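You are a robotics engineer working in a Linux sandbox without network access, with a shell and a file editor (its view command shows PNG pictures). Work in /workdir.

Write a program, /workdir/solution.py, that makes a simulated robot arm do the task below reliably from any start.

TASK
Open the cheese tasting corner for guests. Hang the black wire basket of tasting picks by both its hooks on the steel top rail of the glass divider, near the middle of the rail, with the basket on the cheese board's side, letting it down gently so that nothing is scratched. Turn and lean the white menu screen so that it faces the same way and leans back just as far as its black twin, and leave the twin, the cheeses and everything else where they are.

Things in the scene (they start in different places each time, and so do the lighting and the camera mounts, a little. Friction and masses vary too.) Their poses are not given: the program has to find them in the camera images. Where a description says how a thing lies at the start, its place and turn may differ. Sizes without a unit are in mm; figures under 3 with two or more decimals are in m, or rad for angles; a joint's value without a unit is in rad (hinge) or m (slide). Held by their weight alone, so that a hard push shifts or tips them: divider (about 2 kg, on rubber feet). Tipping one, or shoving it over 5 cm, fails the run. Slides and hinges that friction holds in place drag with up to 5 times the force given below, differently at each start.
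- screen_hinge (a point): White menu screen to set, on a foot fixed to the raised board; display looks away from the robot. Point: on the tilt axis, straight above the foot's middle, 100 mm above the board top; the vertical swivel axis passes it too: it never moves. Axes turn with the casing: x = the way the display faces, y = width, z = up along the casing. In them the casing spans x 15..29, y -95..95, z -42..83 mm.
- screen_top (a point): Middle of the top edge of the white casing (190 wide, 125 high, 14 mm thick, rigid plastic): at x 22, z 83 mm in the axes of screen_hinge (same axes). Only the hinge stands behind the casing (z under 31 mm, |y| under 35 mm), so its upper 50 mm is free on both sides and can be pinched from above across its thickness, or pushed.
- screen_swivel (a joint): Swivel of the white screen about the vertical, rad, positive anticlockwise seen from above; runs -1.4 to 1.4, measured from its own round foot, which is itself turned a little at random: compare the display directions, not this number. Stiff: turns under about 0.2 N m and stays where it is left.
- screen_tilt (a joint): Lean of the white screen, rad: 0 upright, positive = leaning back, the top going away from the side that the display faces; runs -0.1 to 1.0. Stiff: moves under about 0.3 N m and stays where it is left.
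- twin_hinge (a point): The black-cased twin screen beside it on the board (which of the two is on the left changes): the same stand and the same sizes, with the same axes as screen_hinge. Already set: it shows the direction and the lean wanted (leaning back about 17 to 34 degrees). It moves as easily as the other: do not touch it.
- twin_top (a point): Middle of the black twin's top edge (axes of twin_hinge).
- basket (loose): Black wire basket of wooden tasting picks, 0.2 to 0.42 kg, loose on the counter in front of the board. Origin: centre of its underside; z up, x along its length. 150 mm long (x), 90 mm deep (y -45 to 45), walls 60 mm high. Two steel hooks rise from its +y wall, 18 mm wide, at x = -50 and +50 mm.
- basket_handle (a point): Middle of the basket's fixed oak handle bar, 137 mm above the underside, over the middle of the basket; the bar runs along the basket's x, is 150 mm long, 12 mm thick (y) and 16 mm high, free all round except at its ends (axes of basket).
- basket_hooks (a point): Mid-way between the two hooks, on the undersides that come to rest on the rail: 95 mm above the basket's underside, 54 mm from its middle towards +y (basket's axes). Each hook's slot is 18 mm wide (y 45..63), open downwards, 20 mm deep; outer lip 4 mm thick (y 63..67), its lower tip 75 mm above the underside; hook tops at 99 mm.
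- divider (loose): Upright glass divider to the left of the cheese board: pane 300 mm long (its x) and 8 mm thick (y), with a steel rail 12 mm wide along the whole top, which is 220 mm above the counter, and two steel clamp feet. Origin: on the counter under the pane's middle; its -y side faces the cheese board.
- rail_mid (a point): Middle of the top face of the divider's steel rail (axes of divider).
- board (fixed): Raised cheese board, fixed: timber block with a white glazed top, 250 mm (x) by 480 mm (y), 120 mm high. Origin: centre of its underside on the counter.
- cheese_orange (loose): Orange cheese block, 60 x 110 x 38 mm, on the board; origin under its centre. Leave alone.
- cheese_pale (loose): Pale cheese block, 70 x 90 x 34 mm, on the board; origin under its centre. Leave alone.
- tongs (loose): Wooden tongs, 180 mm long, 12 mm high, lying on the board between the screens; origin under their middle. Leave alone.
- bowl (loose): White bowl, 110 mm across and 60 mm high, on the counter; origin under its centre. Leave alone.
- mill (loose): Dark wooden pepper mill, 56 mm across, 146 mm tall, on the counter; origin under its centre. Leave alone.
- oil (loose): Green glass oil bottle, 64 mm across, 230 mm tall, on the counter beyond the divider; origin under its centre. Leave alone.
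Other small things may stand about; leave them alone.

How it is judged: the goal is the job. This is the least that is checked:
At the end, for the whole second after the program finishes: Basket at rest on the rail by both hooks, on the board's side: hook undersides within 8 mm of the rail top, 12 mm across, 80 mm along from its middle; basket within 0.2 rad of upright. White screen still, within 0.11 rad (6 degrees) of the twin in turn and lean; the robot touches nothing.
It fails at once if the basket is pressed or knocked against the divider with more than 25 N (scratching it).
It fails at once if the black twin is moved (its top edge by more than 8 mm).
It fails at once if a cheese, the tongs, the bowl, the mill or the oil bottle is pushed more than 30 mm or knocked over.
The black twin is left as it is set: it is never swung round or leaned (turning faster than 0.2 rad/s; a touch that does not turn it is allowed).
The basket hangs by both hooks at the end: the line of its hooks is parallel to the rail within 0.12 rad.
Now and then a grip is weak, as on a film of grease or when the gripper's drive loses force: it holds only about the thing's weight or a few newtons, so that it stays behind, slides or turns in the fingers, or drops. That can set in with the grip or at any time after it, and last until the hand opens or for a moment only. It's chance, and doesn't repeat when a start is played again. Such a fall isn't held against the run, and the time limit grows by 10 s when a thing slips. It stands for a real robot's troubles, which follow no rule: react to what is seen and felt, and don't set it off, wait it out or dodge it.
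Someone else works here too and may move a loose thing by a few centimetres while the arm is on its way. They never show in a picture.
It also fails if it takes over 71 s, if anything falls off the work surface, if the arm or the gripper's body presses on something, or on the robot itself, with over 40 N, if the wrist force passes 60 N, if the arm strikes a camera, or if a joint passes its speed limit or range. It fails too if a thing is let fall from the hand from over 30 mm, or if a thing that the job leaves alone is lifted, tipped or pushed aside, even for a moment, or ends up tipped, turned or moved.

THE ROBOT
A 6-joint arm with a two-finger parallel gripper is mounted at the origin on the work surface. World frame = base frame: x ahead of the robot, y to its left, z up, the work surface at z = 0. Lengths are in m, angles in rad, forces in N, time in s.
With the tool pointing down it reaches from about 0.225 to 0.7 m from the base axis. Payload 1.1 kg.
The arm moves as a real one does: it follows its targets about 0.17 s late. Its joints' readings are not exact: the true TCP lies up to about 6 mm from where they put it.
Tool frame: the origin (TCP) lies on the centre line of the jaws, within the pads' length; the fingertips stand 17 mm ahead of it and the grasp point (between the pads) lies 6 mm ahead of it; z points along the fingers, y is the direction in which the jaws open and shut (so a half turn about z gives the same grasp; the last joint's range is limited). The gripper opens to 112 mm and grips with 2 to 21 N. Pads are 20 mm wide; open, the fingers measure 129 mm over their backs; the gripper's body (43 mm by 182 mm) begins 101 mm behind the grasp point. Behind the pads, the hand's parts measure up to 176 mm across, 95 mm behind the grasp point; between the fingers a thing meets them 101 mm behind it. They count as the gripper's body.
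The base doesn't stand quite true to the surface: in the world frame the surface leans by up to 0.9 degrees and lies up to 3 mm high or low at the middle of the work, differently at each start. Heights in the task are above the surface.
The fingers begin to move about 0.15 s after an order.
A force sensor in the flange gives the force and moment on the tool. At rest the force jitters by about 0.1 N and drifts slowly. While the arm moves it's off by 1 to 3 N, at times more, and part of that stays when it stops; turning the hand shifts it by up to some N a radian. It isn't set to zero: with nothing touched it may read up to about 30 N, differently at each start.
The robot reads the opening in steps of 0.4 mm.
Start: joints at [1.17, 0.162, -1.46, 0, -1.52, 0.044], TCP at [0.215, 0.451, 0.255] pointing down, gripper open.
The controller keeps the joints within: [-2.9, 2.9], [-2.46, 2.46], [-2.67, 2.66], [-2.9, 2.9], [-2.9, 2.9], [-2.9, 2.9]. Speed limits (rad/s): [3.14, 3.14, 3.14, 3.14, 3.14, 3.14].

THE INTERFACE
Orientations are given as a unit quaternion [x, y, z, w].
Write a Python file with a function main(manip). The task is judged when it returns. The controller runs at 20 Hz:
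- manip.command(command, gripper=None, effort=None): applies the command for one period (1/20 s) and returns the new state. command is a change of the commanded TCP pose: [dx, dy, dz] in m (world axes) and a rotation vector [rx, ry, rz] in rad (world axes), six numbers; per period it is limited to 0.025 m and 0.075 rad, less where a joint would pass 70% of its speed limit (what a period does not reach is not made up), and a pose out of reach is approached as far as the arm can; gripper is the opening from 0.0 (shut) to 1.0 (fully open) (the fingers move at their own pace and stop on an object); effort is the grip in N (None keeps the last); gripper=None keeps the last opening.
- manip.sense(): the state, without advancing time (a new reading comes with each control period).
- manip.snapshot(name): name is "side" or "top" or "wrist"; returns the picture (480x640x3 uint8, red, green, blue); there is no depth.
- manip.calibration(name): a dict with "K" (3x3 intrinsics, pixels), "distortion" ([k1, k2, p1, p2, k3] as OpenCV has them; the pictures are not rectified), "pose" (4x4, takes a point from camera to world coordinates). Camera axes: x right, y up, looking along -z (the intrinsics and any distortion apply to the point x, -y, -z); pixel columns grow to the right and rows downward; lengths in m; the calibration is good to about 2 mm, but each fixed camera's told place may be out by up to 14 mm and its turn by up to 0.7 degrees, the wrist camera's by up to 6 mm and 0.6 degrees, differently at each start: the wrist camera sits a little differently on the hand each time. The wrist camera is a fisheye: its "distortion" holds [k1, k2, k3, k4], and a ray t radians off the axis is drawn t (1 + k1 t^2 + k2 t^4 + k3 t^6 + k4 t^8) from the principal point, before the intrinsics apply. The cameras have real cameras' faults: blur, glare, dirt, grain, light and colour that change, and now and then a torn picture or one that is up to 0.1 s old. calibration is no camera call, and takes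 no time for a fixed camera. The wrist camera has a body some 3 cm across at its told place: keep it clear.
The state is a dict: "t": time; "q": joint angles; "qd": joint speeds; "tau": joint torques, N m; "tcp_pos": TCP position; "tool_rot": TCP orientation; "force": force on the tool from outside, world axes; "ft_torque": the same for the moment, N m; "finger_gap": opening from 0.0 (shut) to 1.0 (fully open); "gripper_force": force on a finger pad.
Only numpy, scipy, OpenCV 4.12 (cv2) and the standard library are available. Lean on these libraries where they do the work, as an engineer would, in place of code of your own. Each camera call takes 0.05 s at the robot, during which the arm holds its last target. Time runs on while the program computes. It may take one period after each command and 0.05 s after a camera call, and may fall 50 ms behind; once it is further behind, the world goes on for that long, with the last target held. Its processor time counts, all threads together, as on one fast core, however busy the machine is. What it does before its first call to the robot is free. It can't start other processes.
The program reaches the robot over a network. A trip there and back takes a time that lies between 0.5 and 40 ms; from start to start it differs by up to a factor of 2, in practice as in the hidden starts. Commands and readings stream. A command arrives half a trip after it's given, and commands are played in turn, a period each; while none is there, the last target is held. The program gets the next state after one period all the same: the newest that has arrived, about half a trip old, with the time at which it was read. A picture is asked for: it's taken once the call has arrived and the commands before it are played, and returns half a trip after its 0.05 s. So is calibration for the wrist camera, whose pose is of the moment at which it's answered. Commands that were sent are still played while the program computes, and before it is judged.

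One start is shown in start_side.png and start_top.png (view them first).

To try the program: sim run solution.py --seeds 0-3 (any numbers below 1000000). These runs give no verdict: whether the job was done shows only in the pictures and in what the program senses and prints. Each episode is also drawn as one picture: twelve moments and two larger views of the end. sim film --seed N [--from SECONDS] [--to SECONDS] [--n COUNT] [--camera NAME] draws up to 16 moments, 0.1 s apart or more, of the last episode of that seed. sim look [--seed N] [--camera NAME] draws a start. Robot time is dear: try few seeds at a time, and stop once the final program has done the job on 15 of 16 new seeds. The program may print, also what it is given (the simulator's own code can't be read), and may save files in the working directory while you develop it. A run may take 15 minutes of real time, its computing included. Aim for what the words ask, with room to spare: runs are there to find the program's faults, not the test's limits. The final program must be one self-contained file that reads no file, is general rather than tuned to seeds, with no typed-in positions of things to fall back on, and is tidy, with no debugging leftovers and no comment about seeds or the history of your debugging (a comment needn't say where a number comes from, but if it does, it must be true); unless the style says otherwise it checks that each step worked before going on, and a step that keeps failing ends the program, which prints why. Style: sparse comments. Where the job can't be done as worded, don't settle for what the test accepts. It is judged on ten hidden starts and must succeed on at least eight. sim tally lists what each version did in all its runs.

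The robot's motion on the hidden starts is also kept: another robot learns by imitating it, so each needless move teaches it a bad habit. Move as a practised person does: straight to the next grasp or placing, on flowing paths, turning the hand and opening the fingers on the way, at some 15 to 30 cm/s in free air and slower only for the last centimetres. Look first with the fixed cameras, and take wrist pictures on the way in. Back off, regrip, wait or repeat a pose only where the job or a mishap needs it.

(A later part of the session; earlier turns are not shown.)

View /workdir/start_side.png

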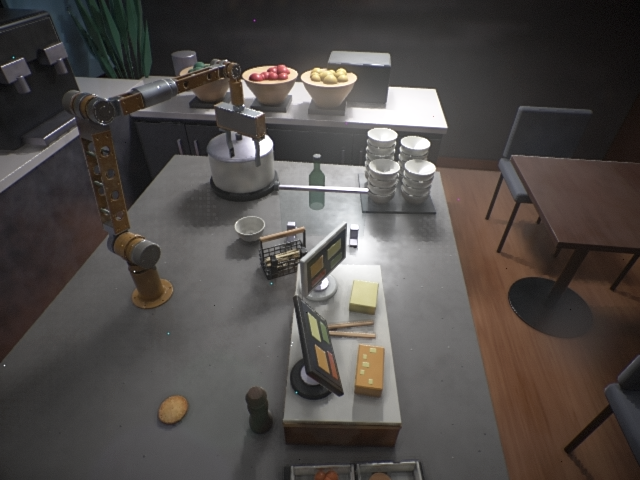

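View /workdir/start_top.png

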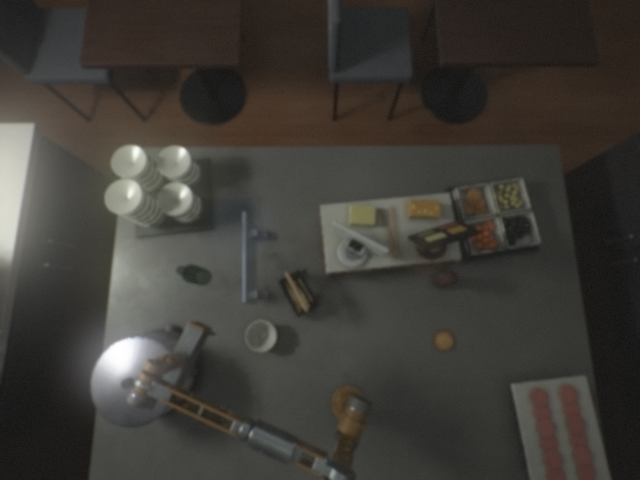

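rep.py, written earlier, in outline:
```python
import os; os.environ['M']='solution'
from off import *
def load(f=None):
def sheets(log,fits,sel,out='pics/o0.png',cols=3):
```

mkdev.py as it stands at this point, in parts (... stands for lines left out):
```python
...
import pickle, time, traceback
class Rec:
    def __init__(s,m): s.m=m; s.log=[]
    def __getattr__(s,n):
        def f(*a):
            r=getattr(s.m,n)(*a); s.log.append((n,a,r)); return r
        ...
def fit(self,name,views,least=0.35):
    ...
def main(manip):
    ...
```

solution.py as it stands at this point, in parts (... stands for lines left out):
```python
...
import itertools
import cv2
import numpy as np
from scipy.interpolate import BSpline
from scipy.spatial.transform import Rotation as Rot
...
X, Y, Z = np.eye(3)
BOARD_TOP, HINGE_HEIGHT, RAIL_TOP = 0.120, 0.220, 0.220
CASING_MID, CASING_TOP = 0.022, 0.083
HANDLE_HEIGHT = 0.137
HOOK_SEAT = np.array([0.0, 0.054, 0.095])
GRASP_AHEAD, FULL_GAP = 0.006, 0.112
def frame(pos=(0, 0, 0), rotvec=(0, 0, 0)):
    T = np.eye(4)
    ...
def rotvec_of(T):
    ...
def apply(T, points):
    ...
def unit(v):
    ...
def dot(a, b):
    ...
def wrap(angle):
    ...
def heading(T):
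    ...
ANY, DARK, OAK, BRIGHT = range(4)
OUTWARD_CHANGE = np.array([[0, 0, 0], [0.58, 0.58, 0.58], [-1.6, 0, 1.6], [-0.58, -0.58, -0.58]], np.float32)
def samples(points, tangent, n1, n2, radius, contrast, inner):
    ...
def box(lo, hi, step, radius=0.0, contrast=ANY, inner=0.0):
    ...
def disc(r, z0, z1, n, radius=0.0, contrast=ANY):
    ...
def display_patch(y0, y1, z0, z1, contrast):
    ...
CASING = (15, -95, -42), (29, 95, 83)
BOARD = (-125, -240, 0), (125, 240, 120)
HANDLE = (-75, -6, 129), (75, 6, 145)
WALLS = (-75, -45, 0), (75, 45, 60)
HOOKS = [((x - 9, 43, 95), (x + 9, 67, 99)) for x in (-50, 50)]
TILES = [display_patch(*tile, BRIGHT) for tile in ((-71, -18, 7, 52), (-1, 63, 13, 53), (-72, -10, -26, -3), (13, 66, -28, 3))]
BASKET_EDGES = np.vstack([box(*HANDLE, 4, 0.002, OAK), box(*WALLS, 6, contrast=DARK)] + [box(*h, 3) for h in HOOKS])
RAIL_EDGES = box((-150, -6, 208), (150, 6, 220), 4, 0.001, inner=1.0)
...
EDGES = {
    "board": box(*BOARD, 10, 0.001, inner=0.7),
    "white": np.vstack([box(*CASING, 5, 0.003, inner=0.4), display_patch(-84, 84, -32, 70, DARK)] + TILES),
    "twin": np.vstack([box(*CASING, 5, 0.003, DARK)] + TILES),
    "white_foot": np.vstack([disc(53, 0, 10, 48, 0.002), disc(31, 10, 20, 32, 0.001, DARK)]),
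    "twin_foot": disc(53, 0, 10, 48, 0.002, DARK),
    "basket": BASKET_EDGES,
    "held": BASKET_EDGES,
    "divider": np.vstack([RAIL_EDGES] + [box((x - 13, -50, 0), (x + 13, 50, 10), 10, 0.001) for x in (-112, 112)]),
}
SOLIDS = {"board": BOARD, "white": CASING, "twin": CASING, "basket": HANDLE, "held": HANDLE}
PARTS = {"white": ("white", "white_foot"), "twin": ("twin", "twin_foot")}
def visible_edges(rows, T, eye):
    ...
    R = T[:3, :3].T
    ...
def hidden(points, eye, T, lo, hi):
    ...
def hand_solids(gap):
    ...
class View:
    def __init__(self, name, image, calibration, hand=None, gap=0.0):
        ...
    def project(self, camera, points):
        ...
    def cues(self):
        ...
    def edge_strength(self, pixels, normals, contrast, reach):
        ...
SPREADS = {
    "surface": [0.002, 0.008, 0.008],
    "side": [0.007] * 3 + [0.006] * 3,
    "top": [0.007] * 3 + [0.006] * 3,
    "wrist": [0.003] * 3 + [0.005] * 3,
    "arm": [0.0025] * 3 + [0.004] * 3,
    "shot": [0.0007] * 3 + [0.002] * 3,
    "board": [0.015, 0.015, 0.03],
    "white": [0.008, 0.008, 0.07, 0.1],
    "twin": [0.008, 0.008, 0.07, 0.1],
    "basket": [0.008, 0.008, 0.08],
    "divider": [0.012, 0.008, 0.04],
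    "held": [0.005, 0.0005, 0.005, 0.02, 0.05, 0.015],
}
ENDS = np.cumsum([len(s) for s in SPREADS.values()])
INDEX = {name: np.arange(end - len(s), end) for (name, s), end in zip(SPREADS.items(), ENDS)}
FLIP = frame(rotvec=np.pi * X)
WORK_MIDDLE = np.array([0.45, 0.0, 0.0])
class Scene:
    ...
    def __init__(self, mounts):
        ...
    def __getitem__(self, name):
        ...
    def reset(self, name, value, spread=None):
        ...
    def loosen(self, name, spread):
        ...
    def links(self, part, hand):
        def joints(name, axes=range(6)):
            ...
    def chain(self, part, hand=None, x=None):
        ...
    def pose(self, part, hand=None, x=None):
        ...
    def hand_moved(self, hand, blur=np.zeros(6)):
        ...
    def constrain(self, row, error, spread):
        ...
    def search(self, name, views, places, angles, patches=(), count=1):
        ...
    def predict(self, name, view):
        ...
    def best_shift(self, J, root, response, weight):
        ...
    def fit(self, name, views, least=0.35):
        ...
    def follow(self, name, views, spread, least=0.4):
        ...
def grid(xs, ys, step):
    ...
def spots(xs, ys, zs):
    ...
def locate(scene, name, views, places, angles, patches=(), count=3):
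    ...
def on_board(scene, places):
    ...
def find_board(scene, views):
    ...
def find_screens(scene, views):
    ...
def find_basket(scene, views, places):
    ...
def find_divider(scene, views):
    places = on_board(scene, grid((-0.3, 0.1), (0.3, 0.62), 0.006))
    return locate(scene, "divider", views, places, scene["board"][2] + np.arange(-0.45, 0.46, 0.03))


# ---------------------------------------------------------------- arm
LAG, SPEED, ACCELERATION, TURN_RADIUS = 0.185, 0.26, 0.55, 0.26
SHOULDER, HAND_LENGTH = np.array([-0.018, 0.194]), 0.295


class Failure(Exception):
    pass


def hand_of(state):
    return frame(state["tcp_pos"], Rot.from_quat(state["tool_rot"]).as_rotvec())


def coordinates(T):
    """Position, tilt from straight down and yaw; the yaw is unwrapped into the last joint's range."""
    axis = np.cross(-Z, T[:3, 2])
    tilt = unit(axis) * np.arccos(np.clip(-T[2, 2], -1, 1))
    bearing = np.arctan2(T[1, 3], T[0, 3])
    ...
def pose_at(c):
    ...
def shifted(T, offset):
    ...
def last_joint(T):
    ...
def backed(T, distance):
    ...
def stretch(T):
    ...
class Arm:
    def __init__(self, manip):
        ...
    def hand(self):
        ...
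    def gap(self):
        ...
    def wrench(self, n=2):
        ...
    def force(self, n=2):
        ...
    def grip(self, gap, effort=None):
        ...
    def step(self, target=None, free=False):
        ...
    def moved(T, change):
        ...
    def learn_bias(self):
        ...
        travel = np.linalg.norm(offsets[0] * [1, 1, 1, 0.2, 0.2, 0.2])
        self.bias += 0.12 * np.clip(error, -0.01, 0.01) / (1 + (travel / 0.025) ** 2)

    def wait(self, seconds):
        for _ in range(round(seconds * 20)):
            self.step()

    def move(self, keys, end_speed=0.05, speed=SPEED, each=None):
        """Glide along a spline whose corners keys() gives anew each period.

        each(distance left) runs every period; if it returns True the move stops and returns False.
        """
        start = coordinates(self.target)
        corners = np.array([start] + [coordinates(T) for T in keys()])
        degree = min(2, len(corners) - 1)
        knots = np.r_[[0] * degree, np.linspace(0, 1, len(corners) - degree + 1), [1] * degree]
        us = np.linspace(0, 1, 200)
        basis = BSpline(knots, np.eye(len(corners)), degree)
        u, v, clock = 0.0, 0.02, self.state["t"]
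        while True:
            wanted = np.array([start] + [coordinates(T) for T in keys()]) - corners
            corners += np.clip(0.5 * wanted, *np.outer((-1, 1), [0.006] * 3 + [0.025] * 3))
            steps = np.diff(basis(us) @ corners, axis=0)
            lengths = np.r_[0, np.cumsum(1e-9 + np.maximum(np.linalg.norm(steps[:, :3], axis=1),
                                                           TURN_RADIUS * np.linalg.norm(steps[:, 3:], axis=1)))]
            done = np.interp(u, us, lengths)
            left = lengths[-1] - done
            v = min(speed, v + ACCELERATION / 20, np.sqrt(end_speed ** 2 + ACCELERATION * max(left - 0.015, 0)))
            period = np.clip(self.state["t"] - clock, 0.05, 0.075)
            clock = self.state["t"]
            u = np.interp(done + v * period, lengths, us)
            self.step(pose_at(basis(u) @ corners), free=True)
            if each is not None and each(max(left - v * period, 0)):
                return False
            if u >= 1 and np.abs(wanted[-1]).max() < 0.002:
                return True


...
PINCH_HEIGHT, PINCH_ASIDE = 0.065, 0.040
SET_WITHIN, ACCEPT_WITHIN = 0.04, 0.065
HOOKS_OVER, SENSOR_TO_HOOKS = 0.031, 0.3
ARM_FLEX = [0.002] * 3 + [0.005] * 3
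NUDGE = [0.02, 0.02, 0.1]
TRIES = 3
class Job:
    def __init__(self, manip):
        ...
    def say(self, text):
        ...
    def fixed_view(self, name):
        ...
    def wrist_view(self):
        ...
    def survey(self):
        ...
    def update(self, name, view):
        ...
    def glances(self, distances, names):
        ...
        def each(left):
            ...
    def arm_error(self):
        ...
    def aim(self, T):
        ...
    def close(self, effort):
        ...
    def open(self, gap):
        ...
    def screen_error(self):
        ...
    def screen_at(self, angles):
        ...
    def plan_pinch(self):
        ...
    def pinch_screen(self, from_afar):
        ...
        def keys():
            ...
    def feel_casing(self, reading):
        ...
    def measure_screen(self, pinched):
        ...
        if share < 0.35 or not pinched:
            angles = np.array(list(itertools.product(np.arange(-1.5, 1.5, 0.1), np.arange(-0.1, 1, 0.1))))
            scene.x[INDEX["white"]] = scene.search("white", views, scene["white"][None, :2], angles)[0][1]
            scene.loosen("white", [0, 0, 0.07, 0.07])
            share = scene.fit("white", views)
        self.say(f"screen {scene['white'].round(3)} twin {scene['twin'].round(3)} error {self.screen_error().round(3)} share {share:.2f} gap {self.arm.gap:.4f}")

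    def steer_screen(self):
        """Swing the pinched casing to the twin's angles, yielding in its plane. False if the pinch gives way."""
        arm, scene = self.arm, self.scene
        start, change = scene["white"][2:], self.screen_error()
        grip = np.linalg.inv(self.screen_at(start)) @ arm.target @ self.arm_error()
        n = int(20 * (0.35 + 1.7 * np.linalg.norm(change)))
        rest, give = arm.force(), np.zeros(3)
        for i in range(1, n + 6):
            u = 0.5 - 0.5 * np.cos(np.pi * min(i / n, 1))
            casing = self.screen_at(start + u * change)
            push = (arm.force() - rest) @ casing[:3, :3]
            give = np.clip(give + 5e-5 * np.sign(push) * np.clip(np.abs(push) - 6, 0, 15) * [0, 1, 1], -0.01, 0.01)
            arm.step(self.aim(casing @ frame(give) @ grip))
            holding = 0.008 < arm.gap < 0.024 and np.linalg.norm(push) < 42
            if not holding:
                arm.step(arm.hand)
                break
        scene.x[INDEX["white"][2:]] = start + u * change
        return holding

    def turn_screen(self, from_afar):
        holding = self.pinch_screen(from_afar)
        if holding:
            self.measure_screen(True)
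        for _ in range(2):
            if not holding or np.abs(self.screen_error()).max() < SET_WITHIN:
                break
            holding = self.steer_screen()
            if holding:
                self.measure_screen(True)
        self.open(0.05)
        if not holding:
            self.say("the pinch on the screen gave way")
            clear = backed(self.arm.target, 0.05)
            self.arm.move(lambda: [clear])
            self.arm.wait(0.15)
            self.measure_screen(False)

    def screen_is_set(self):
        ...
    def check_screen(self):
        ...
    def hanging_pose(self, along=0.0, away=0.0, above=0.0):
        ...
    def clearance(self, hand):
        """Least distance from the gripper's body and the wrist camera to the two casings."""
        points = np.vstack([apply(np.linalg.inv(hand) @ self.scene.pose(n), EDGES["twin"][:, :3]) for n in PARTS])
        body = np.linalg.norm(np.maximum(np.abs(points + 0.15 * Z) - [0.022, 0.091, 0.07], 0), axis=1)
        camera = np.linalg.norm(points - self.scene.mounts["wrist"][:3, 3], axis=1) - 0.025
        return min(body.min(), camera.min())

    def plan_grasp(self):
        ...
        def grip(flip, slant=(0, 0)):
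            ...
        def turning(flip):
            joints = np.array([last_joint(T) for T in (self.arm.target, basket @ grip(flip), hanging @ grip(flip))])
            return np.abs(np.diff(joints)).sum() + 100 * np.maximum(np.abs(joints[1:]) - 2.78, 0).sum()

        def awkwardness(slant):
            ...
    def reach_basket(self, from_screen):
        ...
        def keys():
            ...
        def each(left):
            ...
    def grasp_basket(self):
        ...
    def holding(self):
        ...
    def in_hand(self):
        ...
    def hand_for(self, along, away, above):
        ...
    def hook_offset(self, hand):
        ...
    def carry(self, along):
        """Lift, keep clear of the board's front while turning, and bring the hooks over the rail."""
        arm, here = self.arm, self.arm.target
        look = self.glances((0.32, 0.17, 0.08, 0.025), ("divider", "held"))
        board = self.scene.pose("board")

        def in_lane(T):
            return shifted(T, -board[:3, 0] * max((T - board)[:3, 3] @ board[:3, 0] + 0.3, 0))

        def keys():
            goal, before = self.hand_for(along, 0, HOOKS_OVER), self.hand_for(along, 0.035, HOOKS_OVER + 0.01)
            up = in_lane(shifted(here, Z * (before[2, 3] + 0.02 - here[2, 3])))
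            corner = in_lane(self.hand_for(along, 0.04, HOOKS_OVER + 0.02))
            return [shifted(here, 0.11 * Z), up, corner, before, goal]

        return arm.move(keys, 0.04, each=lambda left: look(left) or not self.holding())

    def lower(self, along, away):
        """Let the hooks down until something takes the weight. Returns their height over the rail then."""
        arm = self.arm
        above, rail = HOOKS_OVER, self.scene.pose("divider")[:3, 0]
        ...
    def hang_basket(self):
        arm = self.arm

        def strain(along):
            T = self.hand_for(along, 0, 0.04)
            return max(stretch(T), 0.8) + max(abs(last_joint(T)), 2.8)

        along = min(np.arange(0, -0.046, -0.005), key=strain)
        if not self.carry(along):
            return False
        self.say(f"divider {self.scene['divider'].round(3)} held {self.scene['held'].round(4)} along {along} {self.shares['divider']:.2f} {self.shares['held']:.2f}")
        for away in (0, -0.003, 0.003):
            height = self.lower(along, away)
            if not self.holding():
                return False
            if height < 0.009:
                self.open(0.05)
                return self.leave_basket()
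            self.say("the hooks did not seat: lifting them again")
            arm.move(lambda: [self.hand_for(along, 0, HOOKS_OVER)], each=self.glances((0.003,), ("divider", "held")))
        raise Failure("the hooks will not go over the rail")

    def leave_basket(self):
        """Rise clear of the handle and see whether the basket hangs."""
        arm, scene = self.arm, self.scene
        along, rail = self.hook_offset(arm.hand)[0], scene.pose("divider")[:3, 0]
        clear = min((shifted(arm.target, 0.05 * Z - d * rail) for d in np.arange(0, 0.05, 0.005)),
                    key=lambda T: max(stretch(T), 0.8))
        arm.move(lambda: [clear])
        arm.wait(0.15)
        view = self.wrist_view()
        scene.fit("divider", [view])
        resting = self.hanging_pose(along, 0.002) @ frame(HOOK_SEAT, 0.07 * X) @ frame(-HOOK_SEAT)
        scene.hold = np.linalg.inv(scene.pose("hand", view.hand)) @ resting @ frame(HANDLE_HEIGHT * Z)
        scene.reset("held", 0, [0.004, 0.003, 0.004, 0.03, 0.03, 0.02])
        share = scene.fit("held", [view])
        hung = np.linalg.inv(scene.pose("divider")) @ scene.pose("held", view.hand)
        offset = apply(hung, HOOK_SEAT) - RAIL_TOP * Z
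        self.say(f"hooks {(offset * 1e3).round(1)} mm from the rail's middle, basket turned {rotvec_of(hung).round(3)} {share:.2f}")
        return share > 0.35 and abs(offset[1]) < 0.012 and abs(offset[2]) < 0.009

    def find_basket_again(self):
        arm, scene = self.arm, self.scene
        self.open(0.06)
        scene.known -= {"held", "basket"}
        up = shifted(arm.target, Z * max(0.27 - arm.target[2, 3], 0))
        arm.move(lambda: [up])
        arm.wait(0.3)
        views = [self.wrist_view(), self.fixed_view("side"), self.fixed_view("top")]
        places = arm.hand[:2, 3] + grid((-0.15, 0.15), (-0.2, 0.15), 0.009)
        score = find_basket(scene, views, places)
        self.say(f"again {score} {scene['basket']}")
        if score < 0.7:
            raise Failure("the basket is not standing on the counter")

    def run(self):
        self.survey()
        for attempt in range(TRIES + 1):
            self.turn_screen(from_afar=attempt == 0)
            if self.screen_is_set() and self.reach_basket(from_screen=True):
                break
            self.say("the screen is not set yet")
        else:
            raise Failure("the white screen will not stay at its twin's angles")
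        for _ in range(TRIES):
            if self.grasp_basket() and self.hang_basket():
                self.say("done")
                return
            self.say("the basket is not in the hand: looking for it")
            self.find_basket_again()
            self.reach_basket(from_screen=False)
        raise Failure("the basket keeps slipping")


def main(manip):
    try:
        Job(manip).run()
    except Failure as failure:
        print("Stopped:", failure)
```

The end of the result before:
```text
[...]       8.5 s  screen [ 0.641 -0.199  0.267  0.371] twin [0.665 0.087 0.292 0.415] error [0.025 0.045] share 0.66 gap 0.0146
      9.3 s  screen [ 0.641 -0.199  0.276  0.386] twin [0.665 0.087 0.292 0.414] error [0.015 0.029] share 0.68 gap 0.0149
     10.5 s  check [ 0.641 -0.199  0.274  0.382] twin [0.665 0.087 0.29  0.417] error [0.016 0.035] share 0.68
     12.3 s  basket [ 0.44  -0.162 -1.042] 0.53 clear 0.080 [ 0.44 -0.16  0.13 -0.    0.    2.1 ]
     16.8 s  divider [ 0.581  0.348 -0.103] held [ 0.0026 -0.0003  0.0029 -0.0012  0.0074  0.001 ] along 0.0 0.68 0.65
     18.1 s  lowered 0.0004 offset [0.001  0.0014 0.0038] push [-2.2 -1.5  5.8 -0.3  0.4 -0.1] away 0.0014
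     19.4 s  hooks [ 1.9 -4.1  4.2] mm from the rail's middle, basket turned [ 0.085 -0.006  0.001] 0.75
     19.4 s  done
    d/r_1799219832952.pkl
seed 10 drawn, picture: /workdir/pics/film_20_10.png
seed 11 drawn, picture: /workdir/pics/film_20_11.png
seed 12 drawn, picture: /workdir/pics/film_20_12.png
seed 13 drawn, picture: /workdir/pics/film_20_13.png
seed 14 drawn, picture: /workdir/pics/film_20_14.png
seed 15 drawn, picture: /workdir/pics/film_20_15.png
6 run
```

```bash
cd /workdir; python3 - <<'E'
exec(open('ed.py').read())
between("    def steer_screen","    def turn_screen",'''    def steer_screen(self):
        """Swing the pinched casing to the twin's angles, yielding in its plane. False if the pinch gives way."""
        arm, scene = self.arm, self.scene
        start, change = scene["white"][2:], self.screen_error()
        grip = np.linalg.inv(self.screen_at(start)) @ arm.target @ self.arm_error()
        n = int(20 * (0.35 + 1.7 * np.linalg.norm(change)))
        rest, shut, pried, give = arm.force(), arm.gap, 0.0, np.zeros(3)
        for i in range(1, n + 6):
            u = 0.5 - 0.5 * np.cos(np.pi * min(i / n, 1))
            # The stiff hinges make the casing trail the hand, in turn by as much as it pries the pads apart.
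            pried += 0.2 * (arm.gap - shut - pried)
            lead = np.clip(change / 0.2, -1, 1) * [np.clip(60 * pried, 0, 0.16), 0.035 * (abs(change[1]) > 0.1)]
            casing = self.screen_at(start + u * (change + lead))
            push = (arm.force() - rest) @ casing[:3, :3]
            give = np.clip(give + 5e-5 * np.sign(push) * np.clip(np.abs(push) - 6, 0, 15) * [0, 1, 1], -0.01, 0.01)
            arm.step(self.aim(casing @ frame(give) @ grip))
            holding = 0.008 < arm.gap < 0.024 and np.linalg.norm(push) < 42
            if not holding:
                arm.step(arm.hand)
                break
        scene.x[INDEX["white"][2:]] = start + u * change
        return holding

''')
rep('''class Failure(Exception):
    pass
''','''class Failure(Exception):
    pass


class Bump(Exception):
    pass
''')
rep('''            if each is not None and''','''            if len(self.history) > first + 3:
                self.guard(first)
            if each is not None and''')
rep('''        u, v, clock = 0.0, 0.02, self.state["t"]''','''        u, v, clock, first = 0.0, 0.02, self.state["t"], len(self.wrenches)''')
rep('''    def move(self''','''    def guard(self, first):
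        """On an unexpected contact, go back to where the hand was a moment ago."""
        earlier = max(first, len(self.wrenches) - 10)
        if np.linalg.norm(self.force() - self.wrenches[earlier][:3]) > BUMP_FORCE:
            back = self.history[earlier][1]
            for _ in range(10):
                self.step(back)
            raise Bump

    def move(self''')
rep("SHOULDER, HAND_LENGTH","BUMP_FORCE = 14\nSHOULDER, HAND_LENGTH")
rep('''        """Least distance from the gripper's body and the wrist camera to the two casings."""
        points = np.vstack([apply(np.linalg.inv(hand) @ self.scene.pose(n), EDGES["twin"][:, :3]) for n in PARTS])''','''        """Least distance from the gripper's body and the wrist camera to the casings and the rail."""
        points = np.vstack([apply(np.linalg.inv(hand) @ self.scene.pose(name), EDGES[name][::3, :3])
                            for name in ("white", "twin", "divider")])''')
rep("np.abs(points + 0.15 * Z) - [0.022, 0.091, 0.07]","np.abs(points + 0.15 * Z) - [0.022, 0.091, 0.065]")
rep("np.abs(joints[1:]) - 2.78, 0)","np.abs(joints[1:]) - [2.65, 2.8], 0)")
between("        board = self.scene.pose(\"board\")\n\n        def in_lane","        return arm.move(keys, 0.04",'''        board, divider = self.scene.pose("board"), self.scene.pose("divider")
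        facing_board = (here - board)[:3, 3] @ board[:3, 1] < 0.31

        def kept_back(T, thing, axis, distance):
            direction = thing[:3, axis]
            return shifted(T, -direction * max((T - thing)[:3, 3] @ direction + distance, 0))

        def in_lane(T):
            return kept_back(T, board, 0, 0.3) if facing_board else T

        def keys():
            goal, before = self.hand_for(along, 0, HOOKS_OVER), self.hand_for(along, 0.035, HOOKS_OVER + 0.01)
            lift = kept_back(shifted(here, 0.11 * Z), divider, 1, 0.09)
            up = kept_back(in_lane(shifted(here, Z * (before[2, 3] + 0.02 - here[2, 3]))), divider, 1, 0.1)
            return [lift, up, in_lane(self.hand_for(along, 0.04, HOOKS_OVER + 0.02)), before, goal]

''')
rep('''        if not self.carry(along):
            return False
''','''        if not self.carry(along):
            return np.linalg.norm(self.hook_offset(arm.hand)[1:]) < 0.045 and self.leave_basket()
''')
rep('''            if not self.holding():
                return False
            if height < 0.009:
                self.open(0.05)
                return''','''            if height < 0.009 or not self.holding():
                return''')
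rep('''        """Rise clear of the handle and see whether the basket hangs."""
        arm, scene = self.arm, self.scene
''','''        """Let go, rise clear of the handle and see whether the basket hangs."""
        arm, scene = self.arm, self.scene
        self.open(0.05)
''')
between("    def find_basket_again","def main",'''    def find_basket_again(self):
        arm, scene = self.arm, self.scene
        arm.grip(0.06)
        scene.known -= {"held", "basket"}
        up = shifted(arm.target, Z * max(0.21 - arm.target[2, 3], 0))
        arm.move(lambda: [up])
        places = arm.hand[:2, 3] + grid((-0.15, 0.15), (-0.2, 0.15), 0.009)
        for _ in range(TRIES):
            arm.wait(0.3)
            before = scene.x.copy(), scene.P.copy()
            score = find_basket(scene, [self.wrist_view(), self.fixed_view("side")], places)
            self.say(f"again {score} {scene['basket']}")
            if score > 0.85:
                return
            scene.x, scene.P = before
        raise Failure("the basket is not standing on the counter")

    def set_screen(self):
        """Ends at the basket's handle, as the last look at the screen is taken on the way there."""
        for attempt in range(TRIES + 1):
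            try:
                self.turn_screen(from_afar=attempt == 0)
            except Bump:
                self.say("bumped into something near the screen")
                self.measure_screen(False)
                continue
            if self.screen_is_set() and self.reach_basket(from_screen=True):
                return
            self.say("the screen is not set yet")
        raise Failure("the white screen will not stay at its twin's angles")

    def run(self):
        self.survey()
        self.set_screen()
        for attempt in range(TRIES + 1):
            if attempt:
                self.say("the basket is not in the hand: looking for it")
                self.find_basket_again()
                self.reach_basket(from_screen=False)
            if self.grasp_basket() and self.hang_basket():
                self.say("done")
                return
        raise Failure("the basket keeps slipping")


''')
save()
E
cat >> mkdev.py <<'E'
import sys
if len(sys.argv)>1:
    s=s.replace("            r=getattr(s.m,n)(*a);","""            if n=='command': a=inject(s,a)
            r=getattr(s.m,n)(*a);""")
    s+='''
CFG=%s
def inject(s,a):
    d=s.__dict__; st=s.m.sense()
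    if 'cfg' not in d:
        import os
        k=0
        while True:
            try: os.close(os.open('d/tok%%d'%%k,os.O_CREAT|os.O_EXCL)); break
            except FileExistsError: k+=1
        d['cfg']=CFG[k%%len(CFG)]; print('inject',d['cfg'])
    what,delay=d['cfg']
    if 't0' not in d and st['gripper_force']>15 and (st['tcp_pos'][2]<0.2)==(what=='basket'): d['t0']=st['t']
    if 't0' in d and st['t']>d['t0']+delay and not d.get('over'):
        if what=='basket':
            if st['t']>d['t0']+delay+0.35: d['over']=True
            return a[0],0.15,a[2]
        if a[1]>0: d['over']=True
        else: return a[0],a[1],3
    return a
'''%sys.argv[1]
    open('dev.py','w').write(s)
E
rm -f d/tok*; python3 mkdev.py "[('basket',0.2),('basket',2.0),('basket',3.2),('screen',0.5)]"; sim run dev.py --seeds 20-23
```

```text
seed 20: ran (25.98 s, 1.59 s of it while the program computed)
  peaks (forces smoothed over 0.04 s; joint_speed as a share of its limit): {'wrist_N': 9.63, 'joint_speed': 0.43}; upsets: ['basket was moved 26 mm at 15.7 s']
  printed:
      0.0 s  survey {'board': 1.22, 'screens': 0.83, 'basket': 1.15, 'divider': 0.89}
    inject ('screen', 0.5)
      6.3 s  screen [ 0.625 -0.168 -0.908  0.012] twin [0.627 0.116 0.227 0.527] error [1.134 0.516] share 0.61 gap 0.0142
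      7.4 s  the pinch on the screen gave way
      8.3 s  screen [ 0.625 -0.168 -0.902  0.021] twin [0.628 0.116 0.227 0.527] error [1.128 0.506] share 0.68 gap 0.0500
      8.3 s  the screen is not set yet
     10.4 s  screen [ 0.625 -0.168 -0.908  0.018] twin [0.627 0.116 0.227 0.526] error [1.135 0.508] share 0.63 gap 0.0142
     13.2 s  screen [ 0.625 -0.168  0.21   0.503] twin [0.627 0.116 0.227 0.527] error [0.017 0.024] share 0.68 gap 0.0149
     14.4 s  check [ 0.625 -0.168  0.204  0.506] twin [0.627 0.116 0.226 0.528] error [0.022 0.022] share 0.69
     16.8 s  basket [ 0.415 -0.013 -2.4  ] 0.65 clear 0.092 [ 0.42 -0.01  0.14 -0.02  0.01  0.74]
     21.8 s  divider [ 0.51   0.409 -0.058] held [-0.0002  0.0003  0.0021 -0.0075  0.0241  0.0044] along 0.0 0.79 0.72
     23.4 s  lowered -0.0036 offset [ 0.0017  0.0011 -0.0006] push [-0.5 -1.   4.9  0.   0.2  0. ] away 0.0001
     24.6 s  hooks [ 0.8 -3.8 -0.1] mm from the rail's middle, basket turned [ 0.073 -0.003  0.002] 0.92
     24.6 s  done
    d/r_1799219957809.pkl
seed 21: ran (20.98 s, 1.14 s of it while the program computed)
  peaks (forces smoothed over 0.04 s; joint_speed as a share of its limit): {'wrist_N': 8.1, 'joint_speed': 0.39}
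  printed:
      0.0 s  survey {'board': 1.03, 'screens': 0.82, 'basket': 1.05, 'divider': 0.89}
    inject ('basket', 3.2)
      6.3 s  screen [ 0.638 -0.224 -1.112  0.106] twin [0.666 0.052 0.166 0.369] error [1.279 0.264] share 0.65 gap 0.0142
      9.2 s  screen [ 0.636 -0.225  0.176  0.325] twin [0.665 0.051 0.167 0.369] error [-0.009  0.044] share 0.64 gap 0.0157
     10.0 s  screen [ 0.636 -0.225  0.184  0.356] twin [0.665 0.051 0.166 0.369] error [-0.017  0.013] share 0.60 gap 0.0157
     11.3 s  check [ 0.636 -0.225  0.196  0.365] twin [0.665 0.051 0.165 0.37 ] error [-0.031  0.004] share 0.62
     13.8 s  basket [ 0.441 -0.1    0.284] 0.74 clear 0.075 [ 0.44 -0.1   0.14 -0.01  0.02  0.29]
     17.9 s  divider [0.52  0.364 0.054] held [-0.0018  0.0002  0.0043 -0.0104 -0.0061  0.0008] along 0.0 0.88 0.75
     18.4 s  lowered 0.0228 offset [0.0004 0.002  0.0301] push [0.2 0.2 1.4 0.1 0.  0. ] away 0.0006
     19.6 s  hooks [ 1.6 -2.5 -0.6] mm from the rail's middle, basket turned [ 0.063 -0.003 -0.002] 0.78
     19.6 s  done
    d/r_1799219949059.pkl
seed 22: ran (27.01 s, 0.95 s of it while the program computed)
  peaks (forces smoothed over 0.04 s; joint_speed as a share of its limit): {'wrist_N': 7.88, 'joint_speed': 0.45}
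  printed:
      0.0 s  survey {'board': 1.08, 'screens': 0.88, 'basket': 1.15, 'divider': 0.83}
    inject ('basket', 0.2)
      5.9 s  screen [ 0.629 -0.233 -0.786  0.027] twin [0.614 0.043 0.199 0.427] error [0.985 0.4  ] share 0.58 gap 0.0142
      8.5 s  screen [ 0.629 -0.233  0.197  0.408] twin [0.615 0.043 0.199 0.427] error [0.002 0.019] share 0.72 gap 0.0149
      9.9 s  check [ 0.629 -0.233  0.197  0.412] twin [0.615 0.043 0.199 0.426] error [0.002 0.014] share 0.80
     12.8 s  basket [0.433 0.045 2.904] 0.63 clear 0.074 [ 0.44  0.04  0.14 -0.01  0.01 -0.23]
     14.4 s  the basket is not in the hand: looking for it
     14.8 s  again 1.2640411141982195 [0.42454666 0.04395946 2.90886892]
     16.8 s  basket [0.425 0.044 2.909] 0.65 clear 0.082 [ 0.43  0.04  0.14 -0.01  0.01 -0.23]
     22.8 s  divider [ 0.547  0.381 -0.098] held [-0.0002  0.0001  0.0024 -0.0066  0.0113  0.0036] along 0.0 0.68 0.76
     24.5 s  lowered -0.0044 offset [ 0.0026 -0.0001 -0.0013] push [-1.1 -0.2  4.8  0.1  0.4  0. ] away 0.0000
     25.7 s  hooks [ 2.2 -2.2 -0.4] mm from the rail's middle, basket turned [0.079 0.005 0.002] 0.74
     25.7 s  done
    d/r_1799219958661.pkl
seed 23: ran (29.12 s, 1.38 s of it while the program computed)
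  peaks (forces smoothed over 0.04 s; joint_speed as a share of its limit): {'wrist_N': 9.77, 'joint_speed': 0.36}; upsets: ['basket was moved 27 mm at 12.0 s']
  printed:
      0.0 s  survey {'board': 1.19, 'screens': 0.72, 'basket': 1.06, 'divider': 0.87}
    inject ('basket', 2.0)
      5.6 s  screen [ 0.659  0.095 -0.96   0.039] twin [ 0.635 -0.181 -0.025  0.452] error [0.935 0.413] share 0.66 gap 0.0142
      8.1 s  screen [ 0.66   0.096 -0.038  0.499] twin [ 0.636 -0.181 -0.025  0.452] error [ 0.012 -0.046] share 0.61 gap 0.0146
      8.9 s  screen [ 0.66   0.096 -0.03   0.497] twin [ 0.636 -0.18  -0.026  0.453] error [ 0.004 -0.045] share 0.59 gap 0.0149
     10.1 s  check [ 0.66   0.096 -0.034  0.501] twin [ 0.636 -0.18  -0.026  0.453] error [ 0.009 -0.048] share 0.62
     13.1 s  basket [0.473 0.04  2.879] 0.59 clear 0.056 [ 0.48  0.04  0.14  0.01  0.08 -0.26]
     16.5 s  the basket is not in the hand: looking for it
     17.0 s  again 0.9562877103808056 [ 0.42582686  0.21349383 -2.37226327]
     19.6 s  basket [ 0.429  0.211 -2.381] 0.60 clear 0.109 [ 0.43  0.21  0.14 -0.07  0.05  0.76]
     24.8 s  divider [0.569 0.411 0.023] held [-0.0002 -0.0001  0.0007 -0.0023  0.0033 -0.0021] along 0.0 0.83 0.72
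     26.6 s  lowered -0.0068 offset [ 0.003   0.0016 -0.003 ] push [-1.5 -0.7  5.6 -0.   0.3  0. ] away 0.0002
     27.8 s  hooks [ 2.1 -2.8 -1.3] mm from the rail's middle, basket turned [0.08  0.    0.006] 0.73
     27.8 s  done
    d/r_1799219960844.pkl
seed 20 drawn, picture: /workdir/pics/film_24_20.png
seed 21 drawn, picture: /workdir/pics/film_24_21.png
seed 22 drawn, picture: /workdir/pics/film_24_22.png
seed 23 drawn, picture: /workdir/pics/film_24_23.png
4 run
```

View /workdir/pics/film_24_23.png

```bash
cd /workdir; python3 rep.py 7 19.5 d/r_1799219960844.pkl; python3 -c "
from rep import *
l,f=load('d/r_1799219960844.pkl'); sheets(l,f,lambda t,n:7.9<t<10.2 or 16.5<t<18.5)"; cat > mot.py <<'E'
from rep import *
rows=[]
for f in sys.argv[1:]:
    log,_=load(f); cm=[l[2] for l in log if l[0]=='command']
    t=np.array([r['t'] for r in cm]); p=np.array([r['tcp_pos'] for r in cm]); v=np.linalg.norm(np.diff(p,axis=0),axis=1)/np.diff(t)
    im=np.full((330,1700,3),255,np.uint8)
    for k in (.1,.2,.3): cv2.line(im,(0,int(320-k*900)),(1300,int(320-k*900)),(200,200,200))
    for k in range(30): cv2.line(im,(k*48,0),(k*48,330),(230,230,230))
    cv2.polylines(im,[np.c_[t[1:]*48,320-v*900].astype(np.int32)],False,(0,0,200))
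    cv2.polylines(im,[np.c_[t*48,320-p[:,2]*700].astype(np.int32)],False,(200,0,0))
    cv2.polylines(im,[np.c_[1560-p[:,1]*420,380-p[:,0]*500].astype(np.int32)],False,(0,120,0))
    rows.append(im)
cv2.imwrite('pics/o1.png',np.vstack(rows))
E
python3 mot.py d/r_1799219949059.pkl d/r_1799219798933.pkl d/r_1799219957809.pkl d/r_1799219960844.pkl
```

View /workdir/pics/o0.png

View /workdir/pics/o1.png

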